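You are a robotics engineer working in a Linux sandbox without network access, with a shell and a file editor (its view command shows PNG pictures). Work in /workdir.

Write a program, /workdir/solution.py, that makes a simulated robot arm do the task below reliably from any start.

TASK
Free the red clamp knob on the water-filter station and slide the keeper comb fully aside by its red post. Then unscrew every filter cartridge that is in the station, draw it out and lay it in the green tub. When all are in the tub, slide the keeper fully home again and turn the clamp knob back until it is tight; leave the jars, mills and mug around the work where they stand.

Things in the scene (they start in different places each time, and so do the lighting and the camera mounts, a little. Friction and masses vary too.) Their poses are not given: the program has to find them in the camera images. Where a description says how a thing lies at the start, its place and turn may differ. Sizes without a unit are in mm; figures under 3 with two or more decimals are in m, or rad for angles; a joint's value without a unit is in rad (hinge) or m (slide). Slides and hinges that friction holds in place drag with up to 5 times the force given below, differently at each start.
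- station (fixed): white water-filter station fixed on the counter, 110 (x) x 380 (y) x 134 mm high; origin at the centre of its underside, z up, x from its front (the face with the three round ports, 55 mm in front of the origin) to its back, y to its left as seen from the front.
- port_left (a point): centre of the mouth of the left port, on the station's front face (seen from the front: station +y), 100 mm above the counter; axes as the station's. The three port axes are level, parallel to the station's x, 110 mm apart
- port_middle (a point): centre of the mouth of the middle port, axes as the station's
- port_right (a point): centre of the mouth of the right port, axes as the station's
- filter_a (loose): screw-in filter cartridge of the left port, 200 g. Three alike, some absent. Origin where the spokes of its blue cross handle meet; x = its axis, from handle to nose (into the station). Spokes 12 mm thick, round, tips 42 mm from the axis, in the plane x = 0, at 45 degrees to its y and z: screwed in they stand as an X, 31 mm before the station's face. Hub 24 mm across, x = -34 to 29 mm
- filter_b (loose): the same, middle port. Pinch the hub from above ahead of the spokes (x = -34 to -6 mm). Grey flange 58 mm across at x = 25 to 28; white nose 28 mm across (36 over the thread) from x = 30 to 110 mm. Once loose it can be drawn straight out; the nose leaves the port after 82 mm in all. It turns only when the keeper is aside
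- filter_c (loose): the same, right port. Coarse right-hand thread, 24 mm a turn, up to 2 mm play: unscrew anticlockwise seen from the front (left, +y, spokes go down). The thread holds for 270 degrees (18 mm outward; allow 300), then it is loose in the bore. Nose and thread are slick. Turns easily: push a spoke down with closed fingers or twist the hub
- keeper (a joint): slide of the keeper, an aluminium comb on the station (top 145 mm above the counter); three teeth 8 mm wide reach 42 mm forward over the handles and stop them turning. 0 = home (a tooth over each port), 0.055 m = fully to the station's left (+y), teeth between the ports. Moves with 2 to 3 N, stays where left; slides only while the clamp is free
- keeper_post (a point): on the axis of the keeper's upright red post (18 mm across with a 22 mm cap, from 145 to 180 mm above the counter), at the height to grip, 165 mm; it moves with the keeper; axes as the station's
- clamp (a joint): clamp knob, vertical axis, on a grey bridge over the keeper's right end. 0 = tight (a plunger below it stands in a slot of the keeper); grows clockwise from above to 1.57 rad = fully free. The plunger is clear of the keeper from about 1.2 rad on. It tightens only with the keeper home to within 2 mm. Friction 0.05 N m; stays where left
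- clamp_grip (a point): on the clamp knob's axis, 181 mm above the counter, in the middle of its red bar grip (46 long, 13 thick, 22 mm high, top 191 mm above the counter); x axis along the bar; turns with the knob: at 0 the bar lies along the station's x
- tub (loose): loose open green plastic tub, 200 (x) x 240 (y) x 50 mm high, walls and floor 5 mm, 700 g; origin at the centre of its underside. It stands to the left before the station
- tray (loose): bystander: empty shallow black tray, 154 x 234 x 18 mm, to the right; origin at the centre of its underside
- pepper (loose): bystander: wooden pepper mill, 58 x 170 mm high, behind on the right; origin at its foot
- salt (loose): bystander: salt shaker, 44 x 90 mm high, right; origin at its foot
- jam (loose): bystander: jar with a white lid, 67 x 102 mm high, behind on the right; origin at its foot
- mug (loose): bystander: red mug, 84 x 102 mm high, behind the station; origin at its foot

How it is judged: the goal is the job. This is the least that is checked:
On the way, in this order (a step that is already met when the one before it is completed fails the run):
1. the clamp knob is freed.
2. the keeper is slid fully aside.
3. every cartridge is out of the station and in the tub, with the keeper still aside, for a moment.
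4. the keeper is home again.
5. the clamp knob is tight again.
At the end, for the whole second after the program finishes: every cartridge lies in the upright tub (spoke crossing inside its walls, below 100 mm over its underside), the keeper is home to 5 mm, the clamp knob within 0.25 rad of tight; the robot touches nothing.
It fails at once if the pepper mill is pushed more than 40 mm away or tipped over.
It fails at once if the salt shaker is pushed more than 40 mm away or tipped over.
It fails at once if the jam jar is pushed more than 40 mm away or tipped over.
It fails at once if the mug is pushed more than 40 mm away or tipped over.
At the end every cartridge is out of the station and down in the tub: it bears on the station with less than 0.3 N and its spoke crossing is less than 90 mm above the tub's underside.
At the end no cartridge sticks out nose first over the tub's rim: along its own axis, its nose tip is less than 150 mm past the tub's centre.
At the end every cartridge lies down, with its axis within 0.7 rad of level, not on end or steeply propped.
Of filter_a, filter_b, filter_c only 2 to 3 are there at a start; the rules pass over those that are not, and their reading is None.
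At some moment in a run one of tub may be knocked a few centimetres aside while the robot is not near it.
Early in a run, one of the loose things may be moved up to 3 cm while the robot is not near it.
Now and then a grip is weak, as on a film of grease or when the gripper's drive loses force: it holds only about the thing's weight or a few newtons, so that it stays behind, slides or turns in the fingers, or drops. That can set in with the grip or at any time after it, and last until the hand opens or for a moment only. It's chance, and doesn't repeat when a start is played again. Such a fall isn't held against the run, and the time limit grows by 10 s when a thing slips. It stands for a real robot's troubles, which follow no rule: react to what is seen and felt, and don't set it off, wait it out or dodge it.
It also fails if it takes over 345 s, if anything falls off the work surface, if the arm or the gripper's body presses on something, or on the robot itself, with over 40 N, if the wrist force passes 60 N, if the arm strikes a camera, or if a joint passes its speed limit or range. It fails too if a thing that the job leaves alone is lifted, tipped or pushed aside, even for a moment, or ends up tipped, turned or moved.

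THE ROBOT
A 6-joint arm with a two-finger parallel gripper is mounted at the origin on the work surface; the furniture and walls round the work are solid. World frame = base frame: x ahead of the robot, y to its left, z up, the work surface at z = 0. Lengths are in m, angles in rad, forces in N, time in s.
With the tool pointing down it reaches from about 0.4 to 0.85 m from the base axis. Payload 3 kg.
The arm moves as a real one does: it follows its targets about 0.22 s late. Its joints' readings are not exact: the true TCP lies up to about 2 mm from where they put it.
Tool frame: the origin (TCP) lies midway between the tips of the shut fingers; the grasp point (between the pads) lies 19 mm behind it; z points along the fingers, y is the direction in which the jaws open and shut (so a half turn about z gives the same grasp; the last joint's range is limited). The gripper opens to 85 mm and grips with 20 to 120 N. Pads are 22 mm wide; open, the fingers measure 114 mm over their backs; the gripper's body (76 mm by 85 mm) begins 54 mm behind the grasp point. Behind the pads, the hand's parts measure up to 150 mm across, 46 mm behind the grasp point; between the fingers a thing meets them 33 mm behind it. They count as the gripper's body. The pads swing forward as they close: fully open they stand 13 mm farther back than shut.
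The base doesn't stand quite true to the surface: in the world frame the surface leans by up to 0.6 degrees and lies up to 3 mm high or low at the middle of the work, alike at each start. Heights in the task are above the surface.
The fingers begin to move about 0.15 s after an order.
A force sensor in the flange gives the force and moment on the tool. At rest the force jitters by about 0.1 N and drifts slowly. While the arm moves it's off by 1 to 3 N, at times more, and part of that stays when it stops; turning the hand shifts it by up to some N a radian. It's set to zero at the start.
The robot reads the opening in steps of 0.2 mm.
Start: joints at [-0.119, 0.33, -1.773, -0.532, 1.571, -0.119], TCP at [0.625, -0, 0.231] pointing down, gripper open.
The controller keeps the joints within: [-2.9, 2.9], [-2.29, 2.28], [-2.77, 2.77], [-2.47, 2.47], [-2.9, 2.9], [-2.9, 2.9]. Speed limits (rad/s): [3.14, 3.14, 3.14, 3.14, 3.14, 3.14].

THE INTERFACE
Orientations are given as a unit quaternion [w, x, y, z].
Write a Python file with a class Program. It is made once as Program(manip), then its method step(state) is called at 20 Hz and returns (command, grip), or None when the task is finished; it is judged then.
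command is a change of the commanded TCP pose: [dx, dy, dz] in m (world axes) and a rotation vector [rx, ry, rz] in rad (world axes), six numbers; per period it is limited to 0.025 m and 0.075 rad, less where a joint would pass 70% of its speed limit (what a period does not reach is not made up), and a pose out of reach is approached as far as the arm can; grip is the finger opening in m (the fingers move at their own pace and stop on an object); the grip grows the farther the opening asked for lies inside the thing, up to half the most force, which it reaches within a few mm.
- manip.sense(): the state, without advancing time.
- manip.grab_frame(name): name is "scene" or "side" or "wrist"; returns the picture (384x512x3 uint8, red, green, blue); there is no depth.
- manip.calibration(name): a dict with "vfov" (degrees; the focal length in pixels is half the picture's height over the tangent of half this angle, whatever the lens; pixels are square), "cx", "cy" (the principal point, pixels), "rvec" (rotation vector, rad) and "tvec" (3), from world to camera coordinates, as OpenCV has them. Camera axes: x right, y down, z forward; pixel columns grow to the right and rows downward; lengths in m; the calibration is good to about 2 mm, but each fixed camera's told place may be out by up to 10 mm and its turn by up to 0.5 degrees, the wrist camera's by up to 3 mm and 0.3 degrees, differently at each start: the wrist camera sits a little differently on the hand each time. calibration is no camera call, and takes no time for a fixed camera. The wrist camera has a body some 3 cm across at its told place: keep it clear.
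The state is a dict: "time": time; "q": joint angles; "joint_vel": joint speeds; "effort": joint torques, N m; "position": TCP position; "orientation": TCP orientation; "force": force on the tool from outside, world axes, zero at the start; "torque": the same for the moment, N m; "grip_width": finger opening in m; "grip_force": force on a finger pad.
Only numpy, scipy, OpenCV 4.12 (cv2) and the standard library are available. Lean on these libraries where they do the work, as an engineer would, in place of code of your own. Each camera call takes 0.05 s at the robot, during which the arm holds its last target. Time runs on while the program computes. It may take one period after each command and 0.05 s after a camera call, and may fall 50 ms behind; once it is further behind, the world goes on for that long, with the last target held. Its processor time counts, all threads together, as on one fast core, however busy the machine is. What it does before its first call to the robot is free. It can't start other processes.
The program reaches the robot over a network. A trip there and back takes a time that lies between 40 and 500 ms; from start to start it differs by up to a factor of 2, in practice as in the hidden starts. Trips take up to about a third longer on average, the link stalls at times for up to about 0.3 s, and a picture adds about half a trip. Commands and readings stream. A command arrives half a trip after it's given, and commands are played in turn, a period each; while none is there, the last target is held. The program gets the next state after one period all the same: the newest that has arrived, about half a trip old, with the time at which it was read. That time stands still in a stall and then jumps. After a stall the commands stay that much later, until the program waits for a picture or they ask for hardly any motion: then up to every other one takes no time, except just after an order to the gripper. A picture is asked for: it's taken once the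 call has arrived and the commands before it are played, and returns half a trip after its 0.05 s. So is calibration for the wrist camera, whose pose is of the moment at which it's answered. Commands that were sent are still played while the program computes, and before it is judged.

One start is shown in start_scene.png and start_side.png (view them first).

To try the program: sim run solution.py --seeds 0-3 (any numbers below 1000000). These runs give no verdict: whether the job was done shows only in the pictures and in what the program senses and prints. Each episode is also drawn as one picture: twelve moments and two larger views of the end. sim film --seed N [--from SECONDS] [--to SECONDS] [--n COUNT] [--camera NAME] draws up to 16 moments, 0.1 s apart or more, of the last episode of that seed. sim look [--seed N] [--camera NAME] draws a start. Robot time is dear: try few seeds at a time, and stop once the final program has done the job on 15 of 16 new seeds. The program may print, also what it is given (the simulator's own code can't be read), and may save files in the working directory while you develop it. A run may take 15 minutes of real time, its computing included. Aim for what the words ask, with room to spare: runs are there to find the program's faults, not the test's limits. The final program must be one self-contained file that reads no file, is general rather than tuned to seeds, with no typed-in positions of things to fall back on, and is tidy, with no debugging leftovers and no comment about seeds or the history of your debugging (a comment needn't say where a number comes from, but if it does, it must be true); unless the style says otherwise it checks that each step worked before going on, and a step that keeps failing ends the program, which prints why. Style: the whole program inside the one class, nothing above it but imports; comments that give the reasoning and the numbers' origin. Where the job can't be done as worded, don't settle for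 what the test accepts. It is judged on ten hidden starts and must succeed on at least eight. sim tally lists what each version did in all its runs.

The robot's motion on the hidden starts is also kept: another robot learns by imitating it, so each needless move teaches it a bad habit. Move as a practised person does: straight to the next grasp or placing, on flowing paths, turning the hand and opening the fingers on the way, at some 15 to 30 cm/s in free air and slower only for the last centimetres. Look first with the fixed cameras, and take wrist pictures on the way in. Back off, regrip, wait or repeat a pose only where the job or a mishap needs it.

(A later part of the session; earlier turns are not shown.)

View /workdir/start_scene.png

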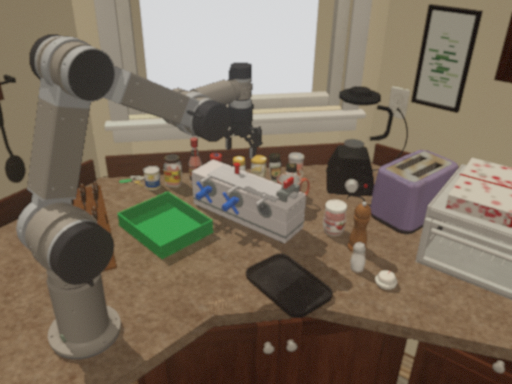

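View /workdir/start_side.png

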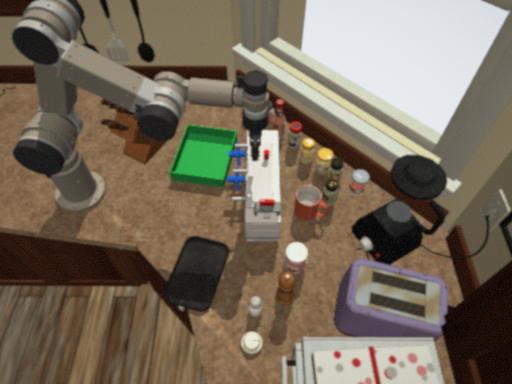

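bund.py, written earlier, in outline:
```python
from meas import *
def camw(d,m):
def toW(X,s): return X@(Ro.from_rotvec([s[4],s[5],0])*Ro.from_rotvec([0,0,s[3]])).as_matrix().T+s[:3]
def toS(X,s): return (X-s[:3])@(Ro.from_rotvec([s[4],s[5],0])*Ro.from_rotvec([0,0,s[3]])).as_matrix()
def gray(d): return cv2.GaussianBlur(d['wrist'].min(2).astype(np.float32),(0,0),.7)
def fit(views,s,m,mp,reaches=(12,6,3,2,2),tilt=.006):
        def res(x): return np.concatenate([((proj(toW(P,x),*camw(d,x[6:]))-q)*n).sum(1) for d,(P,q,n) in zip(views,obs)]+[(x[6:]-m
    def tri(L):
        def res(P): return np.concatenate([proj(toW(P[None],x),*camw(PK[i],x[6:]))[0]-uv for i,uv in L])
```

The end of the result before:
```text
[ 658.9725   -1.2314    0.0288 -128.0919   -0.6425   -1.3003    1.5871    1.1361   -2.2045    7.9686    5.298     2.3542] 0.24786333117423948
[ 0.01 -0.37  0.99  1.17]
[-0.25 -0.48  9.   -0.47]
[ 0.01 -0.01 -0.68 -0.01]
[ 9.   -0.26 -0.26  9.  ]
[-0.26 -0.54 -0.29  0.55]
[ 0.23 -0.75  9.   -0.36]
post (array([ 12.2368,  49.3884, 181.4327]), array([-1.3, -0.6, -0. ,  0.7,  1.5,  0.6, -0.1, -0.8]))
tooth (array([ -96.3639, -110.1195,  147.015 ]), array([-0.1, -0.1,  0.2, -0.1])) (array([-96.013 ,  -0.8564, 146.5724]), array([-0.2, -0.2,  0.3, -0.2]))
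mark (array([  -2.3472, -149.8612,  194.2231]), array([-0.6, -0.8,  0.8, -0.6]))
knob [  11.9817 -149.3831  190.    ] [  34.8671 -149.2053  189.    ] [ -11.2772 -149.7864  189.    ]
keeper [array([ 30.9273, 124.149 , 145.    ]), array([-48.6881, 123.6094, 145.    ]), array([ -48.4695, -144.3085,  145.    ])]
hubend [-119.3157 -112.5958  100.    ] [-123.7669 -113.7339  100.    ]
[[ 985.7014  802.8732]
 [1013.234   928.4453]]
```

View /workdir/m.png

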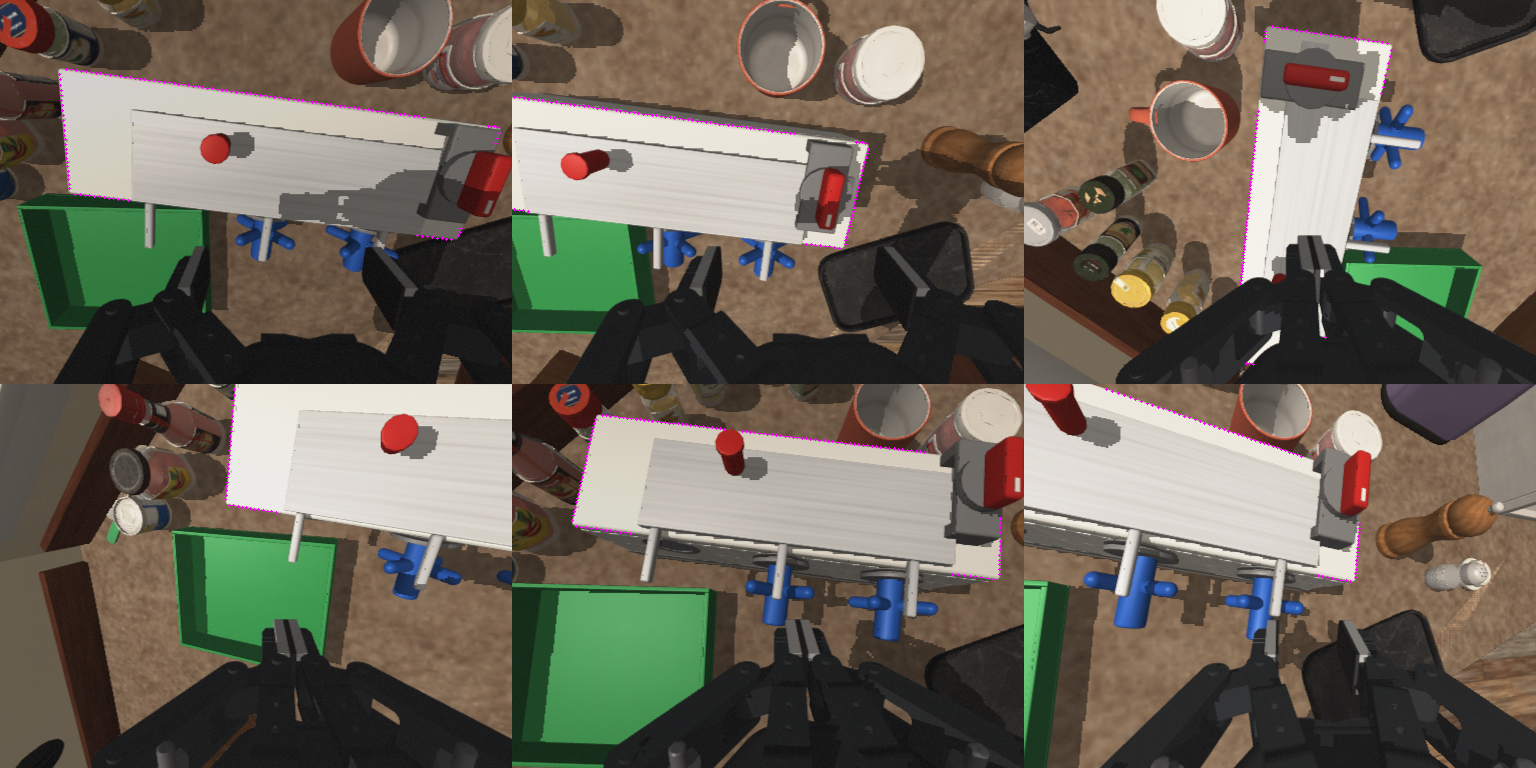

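```bash
cd /workdir; cat > fing.py <<'E'
from bund import *
import itertools
def fsegs(g):
    xs,yi,yo,zt,yr,zp=g
    S=[]
    for sg in (1,-1):
        L=[((xs,sg*yi,zt-.003),(xs,sg*yi,zt-.033)),((xs,sg*yo,zt-.033),(xs,sg*yo,zt-.012)),
           ((-.007,sg*yr,zt),(.007,sg*yr,zt))[::-1],((xs,sg*(yr+.002),zt),(xs,sg*(yo-.001),zt))[::-1],((.02,sg*.018,zp),(.02,sg*.011,zp))[::-1]]
        S+=[l[::-1] if sg>0 else l for l in L]
    return S
def pts(g):
    P=[];T=[]
    for (a,b),n in zip(fsegs(g),[12,8,8,5,6]*2):
        a=np.array(a);b=np.array(b);P+=list(np.linspace(a,b,n));T+=[(b-a)/np.linalg.norm(b-a)]*n
    return np.array(P),np.array(T)
def pj(P,m):
    R,t,f,c=toolcam(D[0]); o=-R.T@t+m[:3]; R=R@Ro.from_rotvec(m[3:6]).as_matrix().T
    return proj(P,R,-R@o,f,c)
def lg(d): return cv2.GaussianBlur(np.log(d['wrist'].mean(2).astype(np.float32)+15),(0,0),.7)
def draw(g,M):
    ims=[]
    for d,m in zip(D,M):
        im=cv2.resize((255*(d['wrist']/255.)**.5).astype(np.uint8),None,fx=4,fy=4,interpolation=cv2.INTER_CUBIC)
        P,T=pts(g);p=pj(P,m);t=pj(P+T*.001,m)-p;t/=np.linalg.norm(t,axis=1,keepdims=True);n=np.c_[-t[:,1],t[:,0]]
        for u,v in zip(p*4+1.5,n): cv2.line(im,tuple(u.round().astype(int)),tuple((u+v*8).round().astype(int)),(255,255,0)); cv2.circle(im,tuple(u.round().astype(int)),2,(255,0,0),-1)
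        ims.append(im[950:1400,660:1760])
    sv('m.png',np.vstack([np.hstack(ims[i:i+2]) for i in (0,2,4)]))
if __name__=='__main__':
    g=np.array([.011,.0445,.0505,-.0185,.0427,-.075])
    draw(g,np.zeros((8,6)))
E
python3 fing.py
```

View /workdir/m.png

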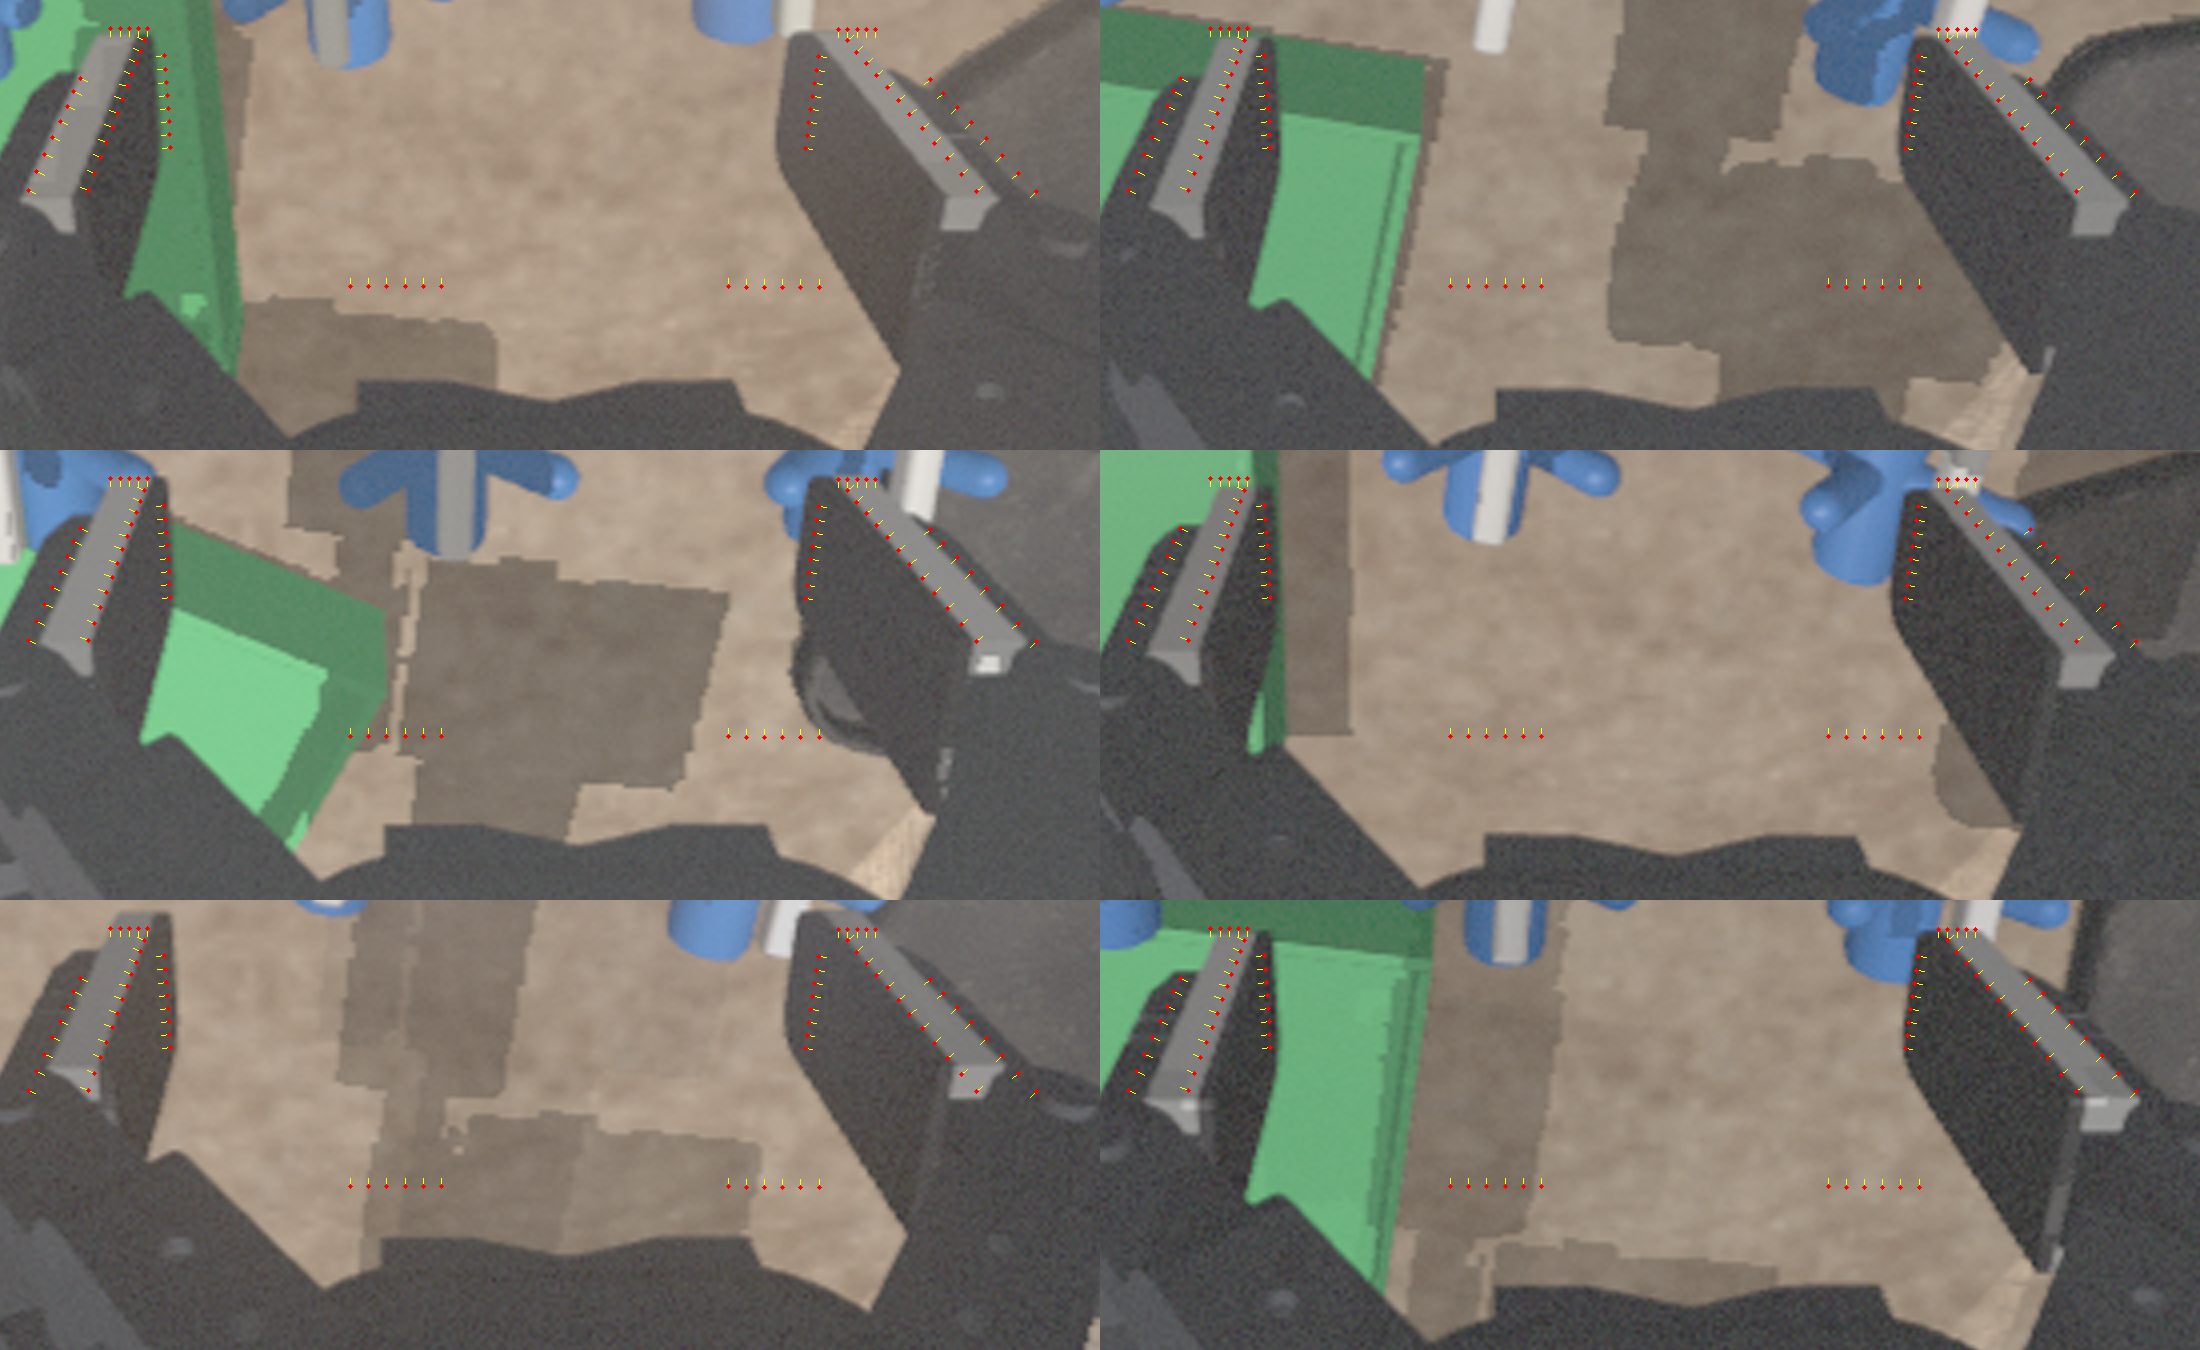

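```bash
cd /workdir; cat > fing2.py <<'E'
from fing import *
import fing
def fsegs(g):
    xs,yi,yo,zt,yr,zp,xp=g
    S=[]
    for sg in (1,-1):
        L=[((xs,sg*yi,-.023),(xs,sg*yi,-.048)),((xs,sg*yo,-.048),(xs,sg*yo,-.032)),
           ((.007,sg*yr,zt),(-.007,sg*yr,zt)),((xp,sg*.011,zp),(xp,sg*.006,zp))]
        S+=[l[::-1] if sg>0 else l for l in L]
    return S
def pts(g):
    P=[];T=[]
    for (a,b),n in zip(fsegs(g),[10,7,7,6]*2):
        a=np.array(a);b=np.array(b);P+=list(np.linspace(a,b,n));T+=[(b-a)/np.linalg.norm(b-a)]*n
    return np.array(P),np.array(T)
fing.pts=pts
g=np.array([.011,.044,.049,-.0185,.042,-.09,.0264])
def coarse(d,g):
    G=lg(d);P,T=pts(g);best=[]
    p=pj(P,np.zeros(6));t=pj(P+T*.001,np.zeros(6))-p;t/=np.linalg.norm(t,axis=1,keepdims=True);n=np.c_[-t[:,1],t[:,0]]
    ms=np.array(list(itertools.product(np.arange(-4,4.1,.5)*1e-3,repeat=3)))
    R,t,f,c=toolcam(d); p=proj((P[None]-ms[:,None]).reshape(-1,3),R,t,f,c).reshape(len(ms),-1,2)
    v=lambda q:cv2.remap(G,q[...,0].astype(np.float32),q[...,1].astype(np.float32),cv2.INTER_LINEAR)
    s=np.clip(v(p+n)-v(p-n),0,.4).mean(1); return ms[s.argmax()],s.max()
for outer in range(2):
  M=np.zeros((8,6))
  for i,d in enumerate(D): M[i,:3],s=coarse(d,g); print(M[i,:3]*1000,s)
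  for it in range(3):
    obs=[]
    for d,m in zip(D,M):
        P,T=pts(g); obs.append(search(cv2.GaussianBlur(d['wrist'].mean(2).astype(np.float32),(0,0),.7),pj(P,m),pj(P+T*.001,m),2.5))
    def res(x):
        gg=x[:7];MM=x[7:].reshape(8,6);P,T=pts(gg)
        return np.concatenate([((pj(P,m)-q)*n).sum(1)*(s>3) for m,(q,n,s) in zip(MM,obs)]+[MM[:,:3].ravel()/.002*.3,MM[:,3:].ravel()/.003*.3,[(gg[0]-.011)*300]])
    r=least_squares(res,np.r_[g,M.ravel()],loss='soft_l1',f_scale=.3,x_scale=.001); g=r.x[:7];M=r.x[7:].reshape(8,6)
  print(g*1000,np.median(abs(r.fun)));print(M*1000)
draw(g,M)
for d,m in zip(D,M):
    im=d['wrist'].astype(int); k=((im[...,0]>2.5*im[...,1])&(im[...,0]>120)).astype(np.uint8); k[:70]=0; k[:,:100]=0;k[:,300:]=0
    y,x=np.nonzero(k); po=bp(d,[x.mean(),y.mean()],0.18);k=((im[...,0]>2.5*im[...,1])&(im[...,0]>60));k[:90]=0;k[:,:400]=0;y,x=np.nonzero(k);kn=bp(d,[x.mean(),y.mean()],0.183)
    yaw=np.arctan2(*(po-kn)[[1,0]])-np.pi/2; s=np.r_[po[:2]-Ro.from_rotvec([0,0,yaw]).apply([.012,.05,0])[:2],0,yaw,0,0]
    x,r,_=fit([d],s,m,np.ones(6)*1e-5); print(x[:6]*1000,np.median(abs(r.fun)))
E
python3 fing2.py
```

View /workdir/m.png

```text
[1.  2.  2.5] 0.230689
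[ 1. -1. -1.] 0.2379407
[-1.   0.   1.5] 0.22920577
[2.  0.  2.5] 0.23058125
[-1.  0.  0.] 0.21885698
[-0.5 -1.   3.5] 0.23121801
[-2.  -0.5  0.5] 0.23297144
[ 0.  1. -3.] 0.23590393
[  11.0571   43.9795   49.0863  -36.3822   44.3324 -131.4414   75.208 ] 0.01923242008983443
[[ 0.6258  1.957   0.0658 -0.6646  1.7385 -1.2633]
 [ 1.3611 -1.0855  0.0146 -2.9392 -0.4469  0.656 ]
 [-0.3106  0.0472 -0.8747 -0.8777 -1.1998  0.7776]
 [ 2.08    0.0044  0.0165  1.7891 -0.3847 -0.9661]
 [-0.7298  0.1275 -0.9823 -0.2841 -0.7108  0.6125]
 [-0.5382 -0.7652 -0.0222 -0.0808  2.3644 -0.0338]
 [-2.234  -0.5105  0.675   0.4055  0.373  -0.9556]
 [-0.3914  0.9585  1.1186 -0.4607  0.5224 -0.0506]]
[0.5 2.5 1. ] 0.23051001
[ 1.  -0.5 -2. ] 0.23845094
[ 0.  0. -1.] 0.23560524
[ 2.  0. -3.] 0.24082002
[-1.   0.   0.5] 0.22276999
[-0.5 -0.5  0. ] 0.24556227
[-2.  -0.5  1.5] 0.23388262
[ 0.  1. -1.] 0.24209763
[  11.0428   44.0236   49.1151  -37.1001   46.034  -123.7398   72.4786] 0.05229912119034941
[[ 0.776   1.8955  2.4529 -1.7826  1.4014 -0.5078]
 [ 1.2781 -1.1809 -1.7794 -2.4944  0.2146 -0.53  ]
 [-0.1899  0.0205  0.6439 -1.0127 -1.6485  0.7778]
 [ 2.0732 -0.2025 -1.0765 -0.6455  0.2395 -0.3869]
 [-0.742   0.029  -1.0077 -0.6007 -0.1206  0.1114]
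 [-1.2351 -0.827   1.1667 -1.1531  9.7221  0.0118]
 [-2.1382 -0.644  -0.0761  0.8796 -0.5551 -2.3678]
 [-0.3315  0.9684  0.0348 -0.4897  0.7502  0.0036]]
[665.5595  27.7067  -3.0964  74.6446  -3.5248  -2.02  ] 0.23152677114376738
[ 669.3676    2.1611   -5.7676 -139.1609   32.7985    3.1743] 0.02325400661656514
[653.6908  -6.1976   0.2522   7.6929  -5.3219 -10.5705] 0.23346803048158593
[ 658.9733   -3.3167    0.2572 -125.148   -13.8994   -7.8843] 0.2397339361510337
[ 677.8723   12.1979   -2.2451 -124.635    -8.5354    1.4082] 0.236698686233985
[669.1895   0.7785   0.0384 -46.579   -9.37   -14.3412] 0.21932533052288622
[673.8598  31.4278  -2.2027 -72.1635  -4.6472   0.9783] 0.2122939675443807
[668.2872  36.8713  -0.356  -84.5333  -5.7455  -0.344 ] 0.2275189059484121
```

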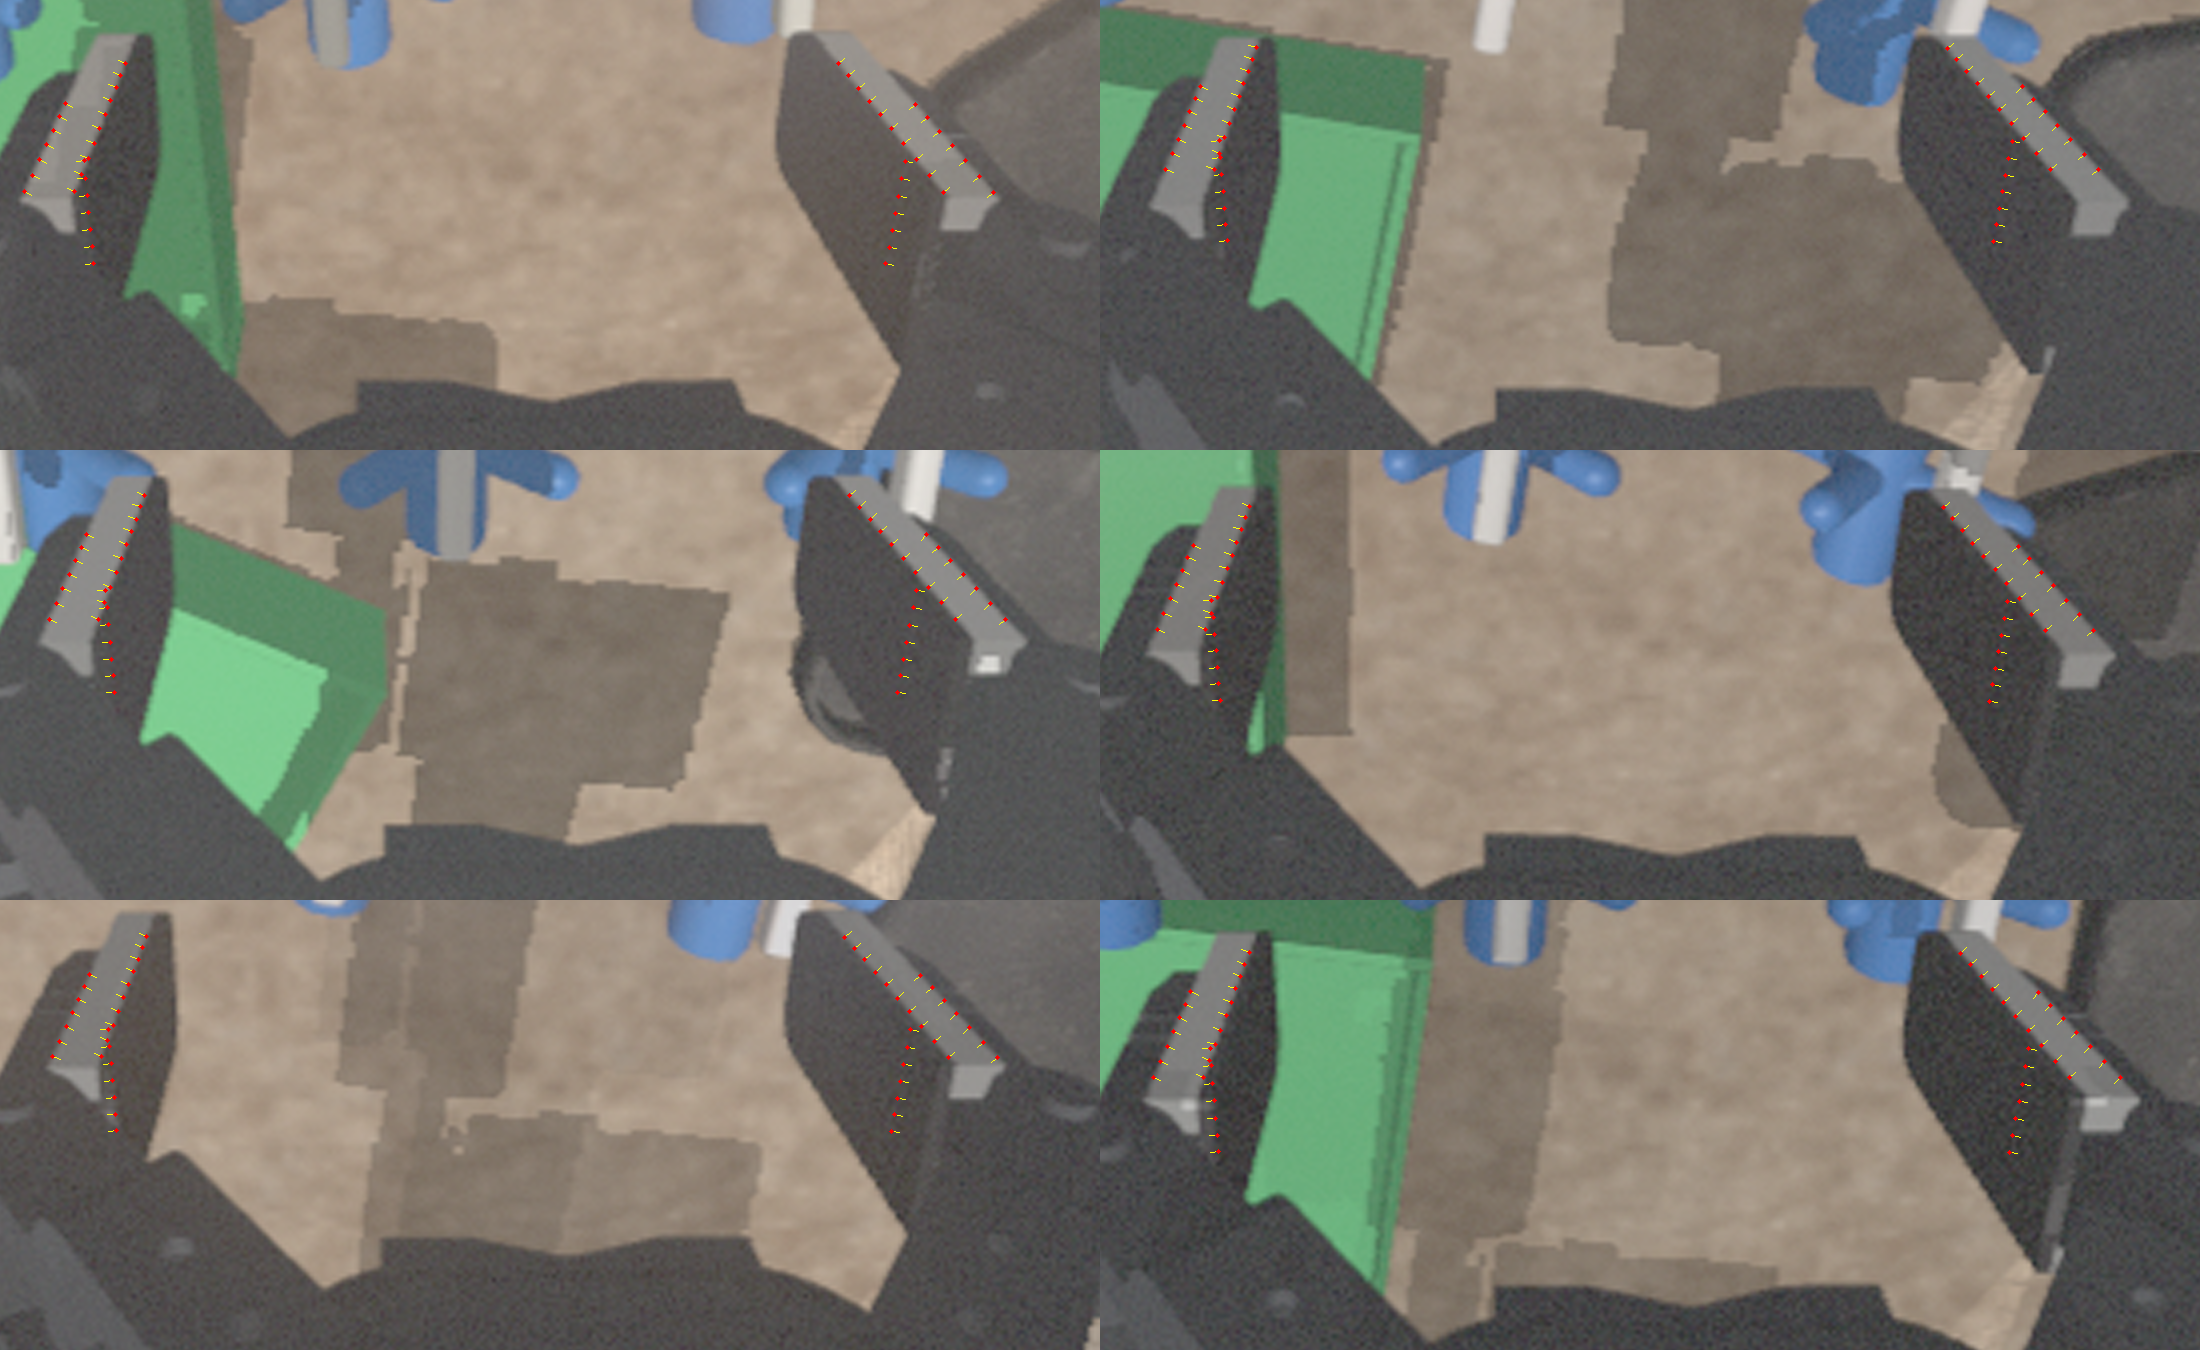

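```bash
cd /workdir; sed -i 's/((.007,sg\*yr,zt),(-.007,sg\*yr,zt)),((xp,sg\*.011,zp),(xp,sg\*.006,zp))/((-.007,sg*yr,zt),(.007,sg*yr,zt)),((xp,sg*.007,zp),(xp,sg*.012,zp))/; s/\[(gg\[0\]-.011)\*300\]/[(gg[0]-.011)*300,(gg[4]-.0427)*3000]/' fing2.py; python3 fing2.py
```

View /workdir/m.png

```text
[ 1.   2.  -0.5] 0.3212408
[ 1.5 -0.5 -0.5] 0.32464683
[-0.5  0.5  0. ] 0.319118
[ 2.5  0.  -2. ] 0.34284496
[-1.  0. -2.] 0.29865587
[ 0.  -0.5  0.5] 0.34260216
[-2.  -0.5 -1. ] 0.3241989
[-0.5  1.5  0. ] 0.345853
[ 10.9376  44.145   49.2624 -13.608   42.6948 -77.4991  14.5678] 0.09342556988581388
[[ 0.9471  1.8384  0.2287 -3.1106  0.4277  0.6698]
 [ 1.2981 -1.3448  0.609  -5.38    0.6667  1.4247]
 [-0.4074 -0.0498  0.8335 -1.6044  1.1114  1.1902]
 [ 2.6093  0.3101 -0.667   5.0009 -3.5116 -0.1812]
 [-0.3735  0.1746 -2.3773 -2.505  -1.7729  4.2441]
 [-0.4211 -0.8888  1.7336 -3.082   3.1729  2.7177]
 [-1.8447 -0.5212 -1.3323  0.4428 -1.9741 -0.6341]
 [-0.5589  0.984   0.218  -0.9592  4.3701  1.0152]]
[1.  2.  0.5] 0.3908514
[ 1.5 -1.   0.5] 0.37287304
[-0.5  0.   1. ] 0.3829581
[ 2.  -0.5  0. ] 0.39404374
[-0.5  0.  -2.5] 0.38464177
[ 0. -1.  2.] 0.39918616
[-2.  -0.5 -1.5] 0.39993694
[0.  1.  0.5] 0.39607027
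[ 10.8878  44.1565  49.3012 -13.5852  42.6968 -76.7134  13.7996] 0.05032797846131051
[[ 0.9717  1.912   0.2107 -2.9938  0.63    1.0676]
 [ 1.2849 -1.2438  0.4982 -5.4348  2.1012  2.6198]
 [-0.3984 -0.2053  0.9508 -2.6235  0.4672  0.9228]
 [ 2.7477  0.2891 -0.5988  4.7725 -4.7497  0.0952]
 [-0.5942 -0.1613 -2.388  -3.9596 -0.161   2.263 ]
 [-0.2963 -0.6839  1.7438 -1.8238  2.1494  3.5947]
 [-2.0003 -0.825  -1.2895 -1.6735 -1.0252 -1.1631]
 [-0.4666  0.8222  0.403  -1.7219  2.4613  0.6419]]
[665.5614  27.2811  -0.8767  73.1146  -3.8924  -1.6392] 0.2476504391357945
[ 670.6041   -4.8079   -0.0518 -146.2064  -13.8202   -9.0618] 0.22205577992556313
[654.2164  -6.5861  -0.0879   7.5407  -6.8426 -12.3293] 0.24344854839680308
[ 657.8863   -1.8067   -0.0464 -125.6042   -8.6615   -3.8069] 0.22660172563365827
[ 678.0033   11.1748   -0.8617 -126.8523  -12.1017    1.3776] 0.23692632210821526
[667.3092   0.5395  -0.2944 -50.1715  -9.7684  -7.1959] 0.20231205412561978
[673.909   30.6465  -0.9765 -73.3835  -6.8222   0.8511] 0.2237985198832142
[668.7416  36.606   -0.847  -85.1234  -7.1884  -1.4481] 0.23841265840976902
```

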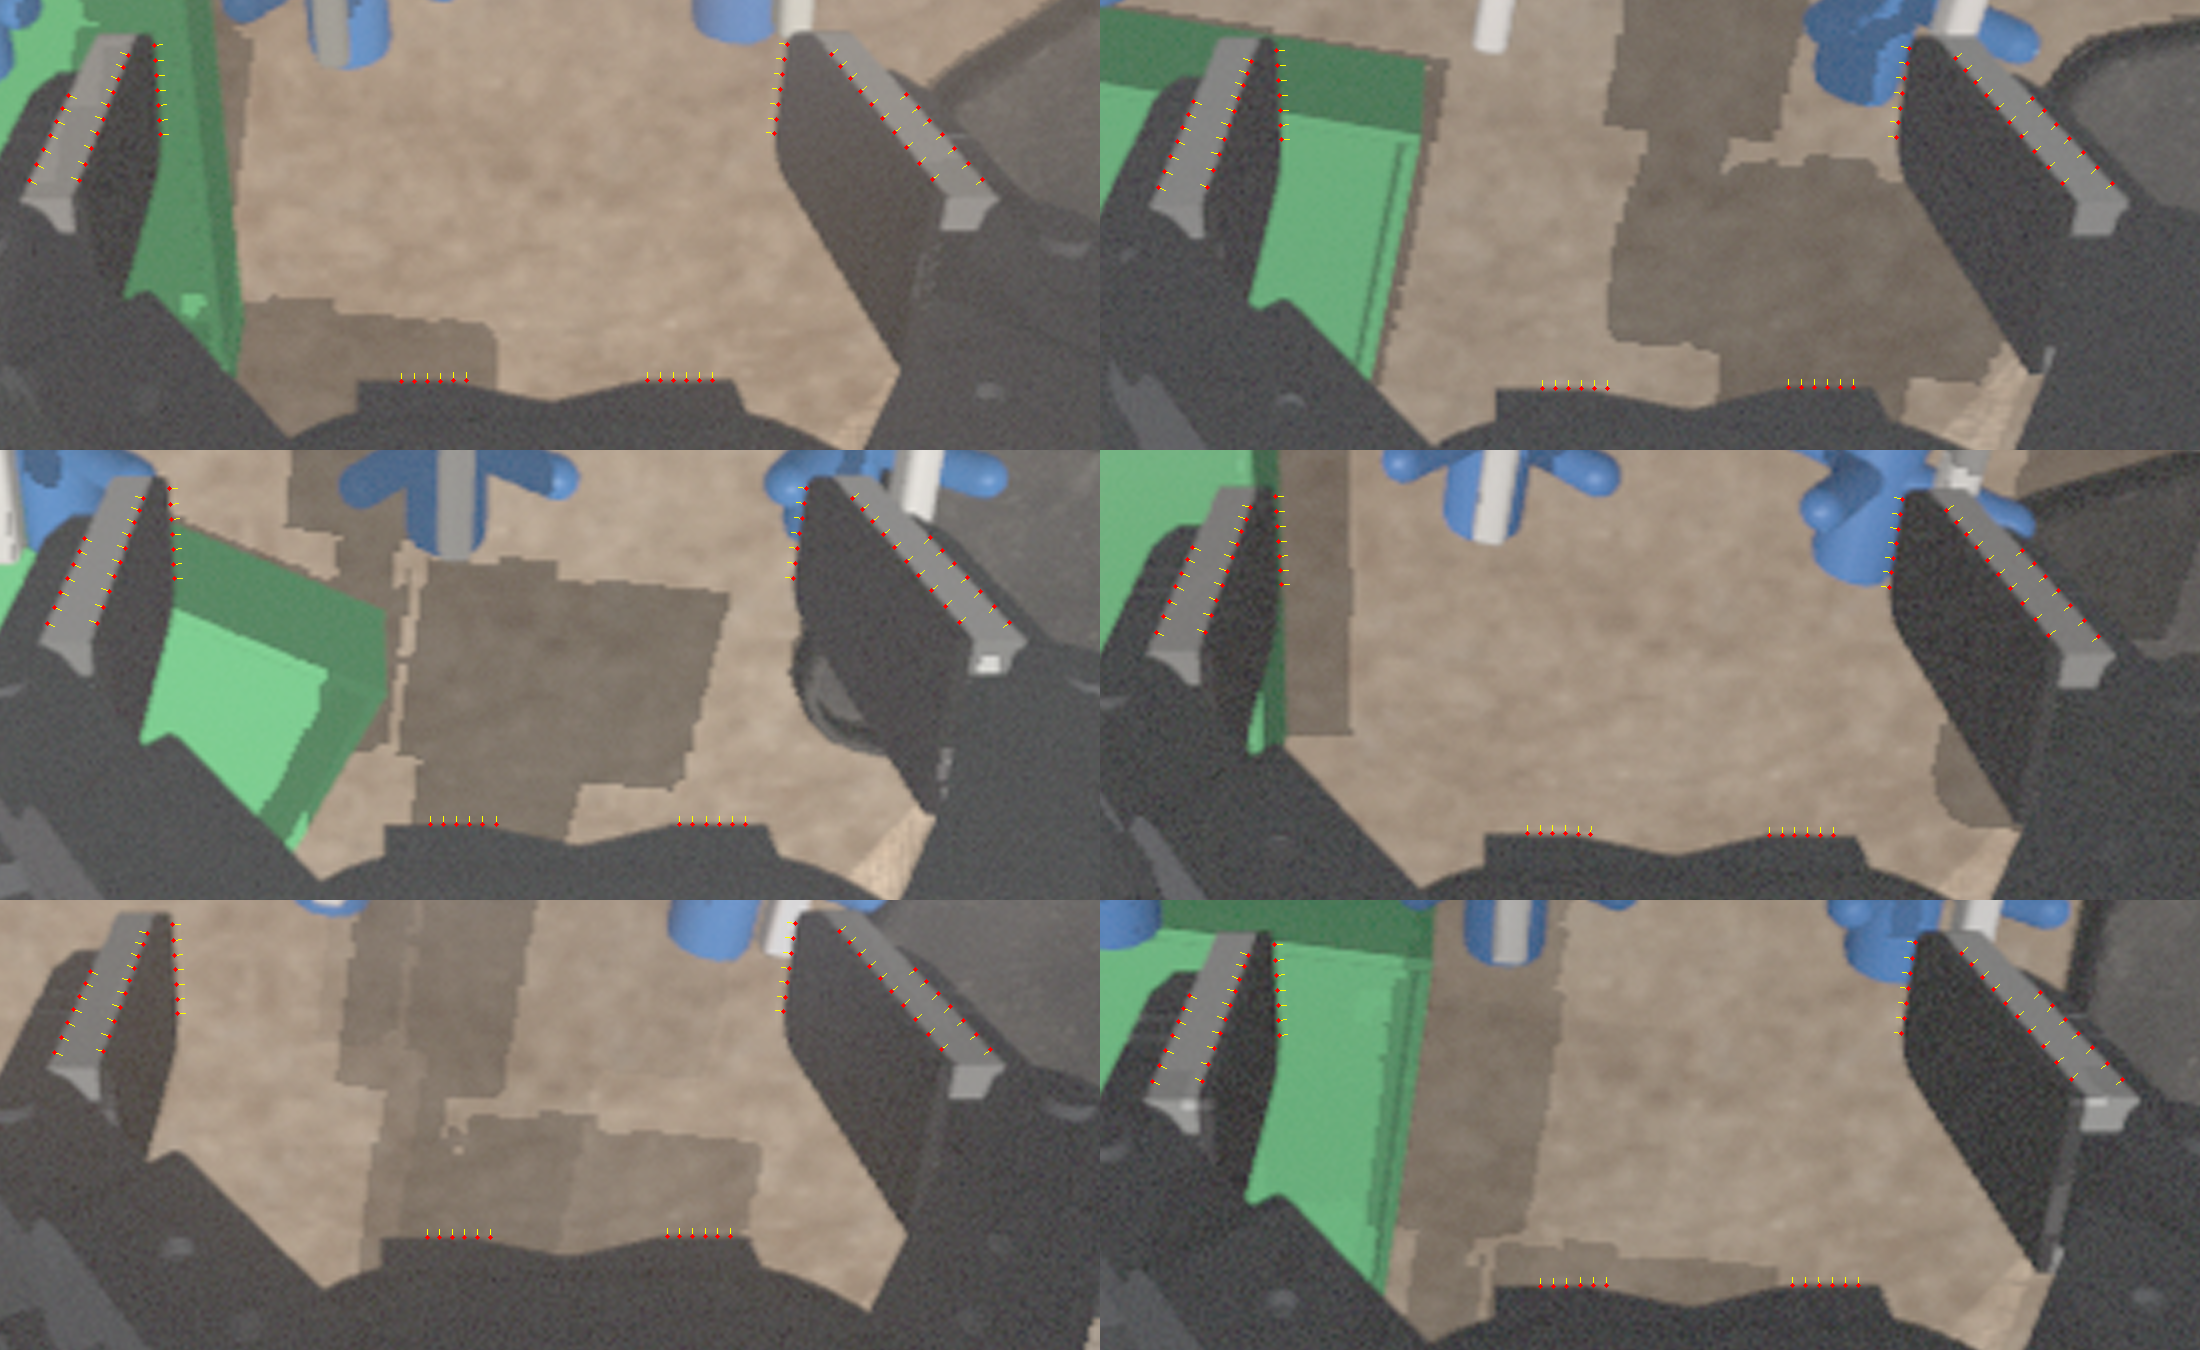

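```bash
cd /workdir; cat > sweep.py <<'E'
import numpy as np
from scipy.signal import lfilter
K=np.hanning(9)[1:-1];K/=K.sum()
def traj(W,tau=.12):
    g=[np.array(W[0][:2],float)]*8
    for y,z,v in W[1:]:
        a=g[-1];b=np.array([y,z],float);n=max(1,int(np.ceil(np.linalg.norm(b-a)/v/.05))) if v>0 else -v
        g+=[a+(b-a)*(i+1)/n for i in range(n)]
    g=np.array(g+[g[-1]]*20); c=lfilter(K,1,g-g[0],axis=0); c=np.repeat(c,10,0); al=.005/max(tau,.005)
    return lfilter([al],[1,al-1],c,axis=0)+g[0],(len(g)-28)*.05
poly=np.array([(7,0),(7,6),(14.5,9),(14.5,32),(20,42),(31,50),(31,56)],float)
out=np.concatenate([np.linspace(a,b,8) for a,b in zip(np.r_[[[-7,0]],poly][:-1],poly)]); out=np.r_[out,out*[-1,1]]
def sd(P,th):
    u=np.array([np.sin(th),np.cos(th)]); s=np.clip(P@u,0,36); return (np.linalg.norm(P-s[:,None]*u,axis=1)-6).min()
def sim(T,off):
    th=np.pi/4; mh=mt=mb=99
    for p in T[::2]+off:
        P=out+p
        f=lambda t:min(sd(P,t+k*np.pi/2) for k in range(4))
        if f(th)<0:
            for d in np.arange(1,60)*.005:
                if f(th+d)>=0: th+=d;break
                if f(th-d)>=0: th-=d;mb=-1;break
            else: return 'jam',p.round()
        mh=min(mh,np.linalg.norm(P,axis=1).min()-12)
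        if th<np.radians(45+170):
          m=(P[:,1]>35)&(P[:,1]<46)
          if m.any(): mt=min(mt,51-abs(P[m,0]).max())
    return round(np.degrees(th)-45),round(mh,1),round(mt,1),mb
if __name__=='__main__':
    v=130
    W=[(20,70,0),(22,35,150),(27,5,80),(27,5,-2)]
    for k in range(3):
        W+=[(26,56,160),(-27,56,160),(-30,29,130),(2,25,110),(21,19,90),(28 if k<2 else 33,5 if k<2 else 0,70),(28 if k<2 else 33,5 if k<2 else 0,-2)]
    W+=[(30,60,150)]
    for tau in (.12,.04):
      T,t=traj(W,tau);print(t)
      for off in [(0,0),(3,0),(-3,0),(0,3),(0,-3),(2,2),(-2,-2),(-2,2),(2,-2)]: print(off,sim(T,np.array(off)))
    import cv2
    im=np.full((600,700,3),255,np.uint8);f=lambda P:np.c_[350+P[:,0]*6,520-P[:,1]*6].astype(np.int32)
    cv2.polylines(im,[f(traj(W)[0])],0,(0,0,255));cv2.polylines(im,[f(np.array(W)[:,:2])],0,(0,0,0));cv2.circle(im,(350,520),72,0);cv2.circle(im,(350,520),252,0);cv2.imwrite('m.png',im)
E
python3 sweep.py
```

View /workdir/m.png

```text
6.8500000000000005
(0, 0) (319, np.float64(8.2), np.float64(7.8), 99)
(3, 0) (319, np.float64(10.5), np.float64(4.8), 99)
(-3, 0) (320, np.float64(5.8), np.float64(8.3), 99)
(0, 3) (313, np.float64(10.0), np.float64(9.4), 99)
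(0, -3) (327, np.float64(6.3), np.float64(6.2), 99)
(2, 2) (315, np.float64(11.0), np.float64(7.1), 99)
(-2, -2) (325, np.float64(5.4), np.float64(8.8), 99)
(-2, 2) (315, np.float64(7.9), np.float64(10.3), 99)
(2, -2) (323, np.float64(8.3), np.float64(4.8), 99)
6.8500000000000005
(0, 0) (324, np.float64(8.5), np.float64(5.7), 99)
(3, 0) (323, np.float64(10.5), np.float64(2.7), 99)
(-3, 0) (325, np.float64(6.1), np.float64(5.5), 99)
(0, 3) (317, np.float64(10.4), np.float64(7.4), 99)
(0, -3) ('jam', array([31.,  1.]))
(2, 2) (319, np.float64(11.3), np.float64(4.7), 99)
(-2, -2) ('jam', array([28.,  2.]))
(-2, 2) (320, np.float64(8.1), np.float64(7.1), 99)
(2, -2) (328, np.float64(8.3), np.float64(2.3), 99)
```

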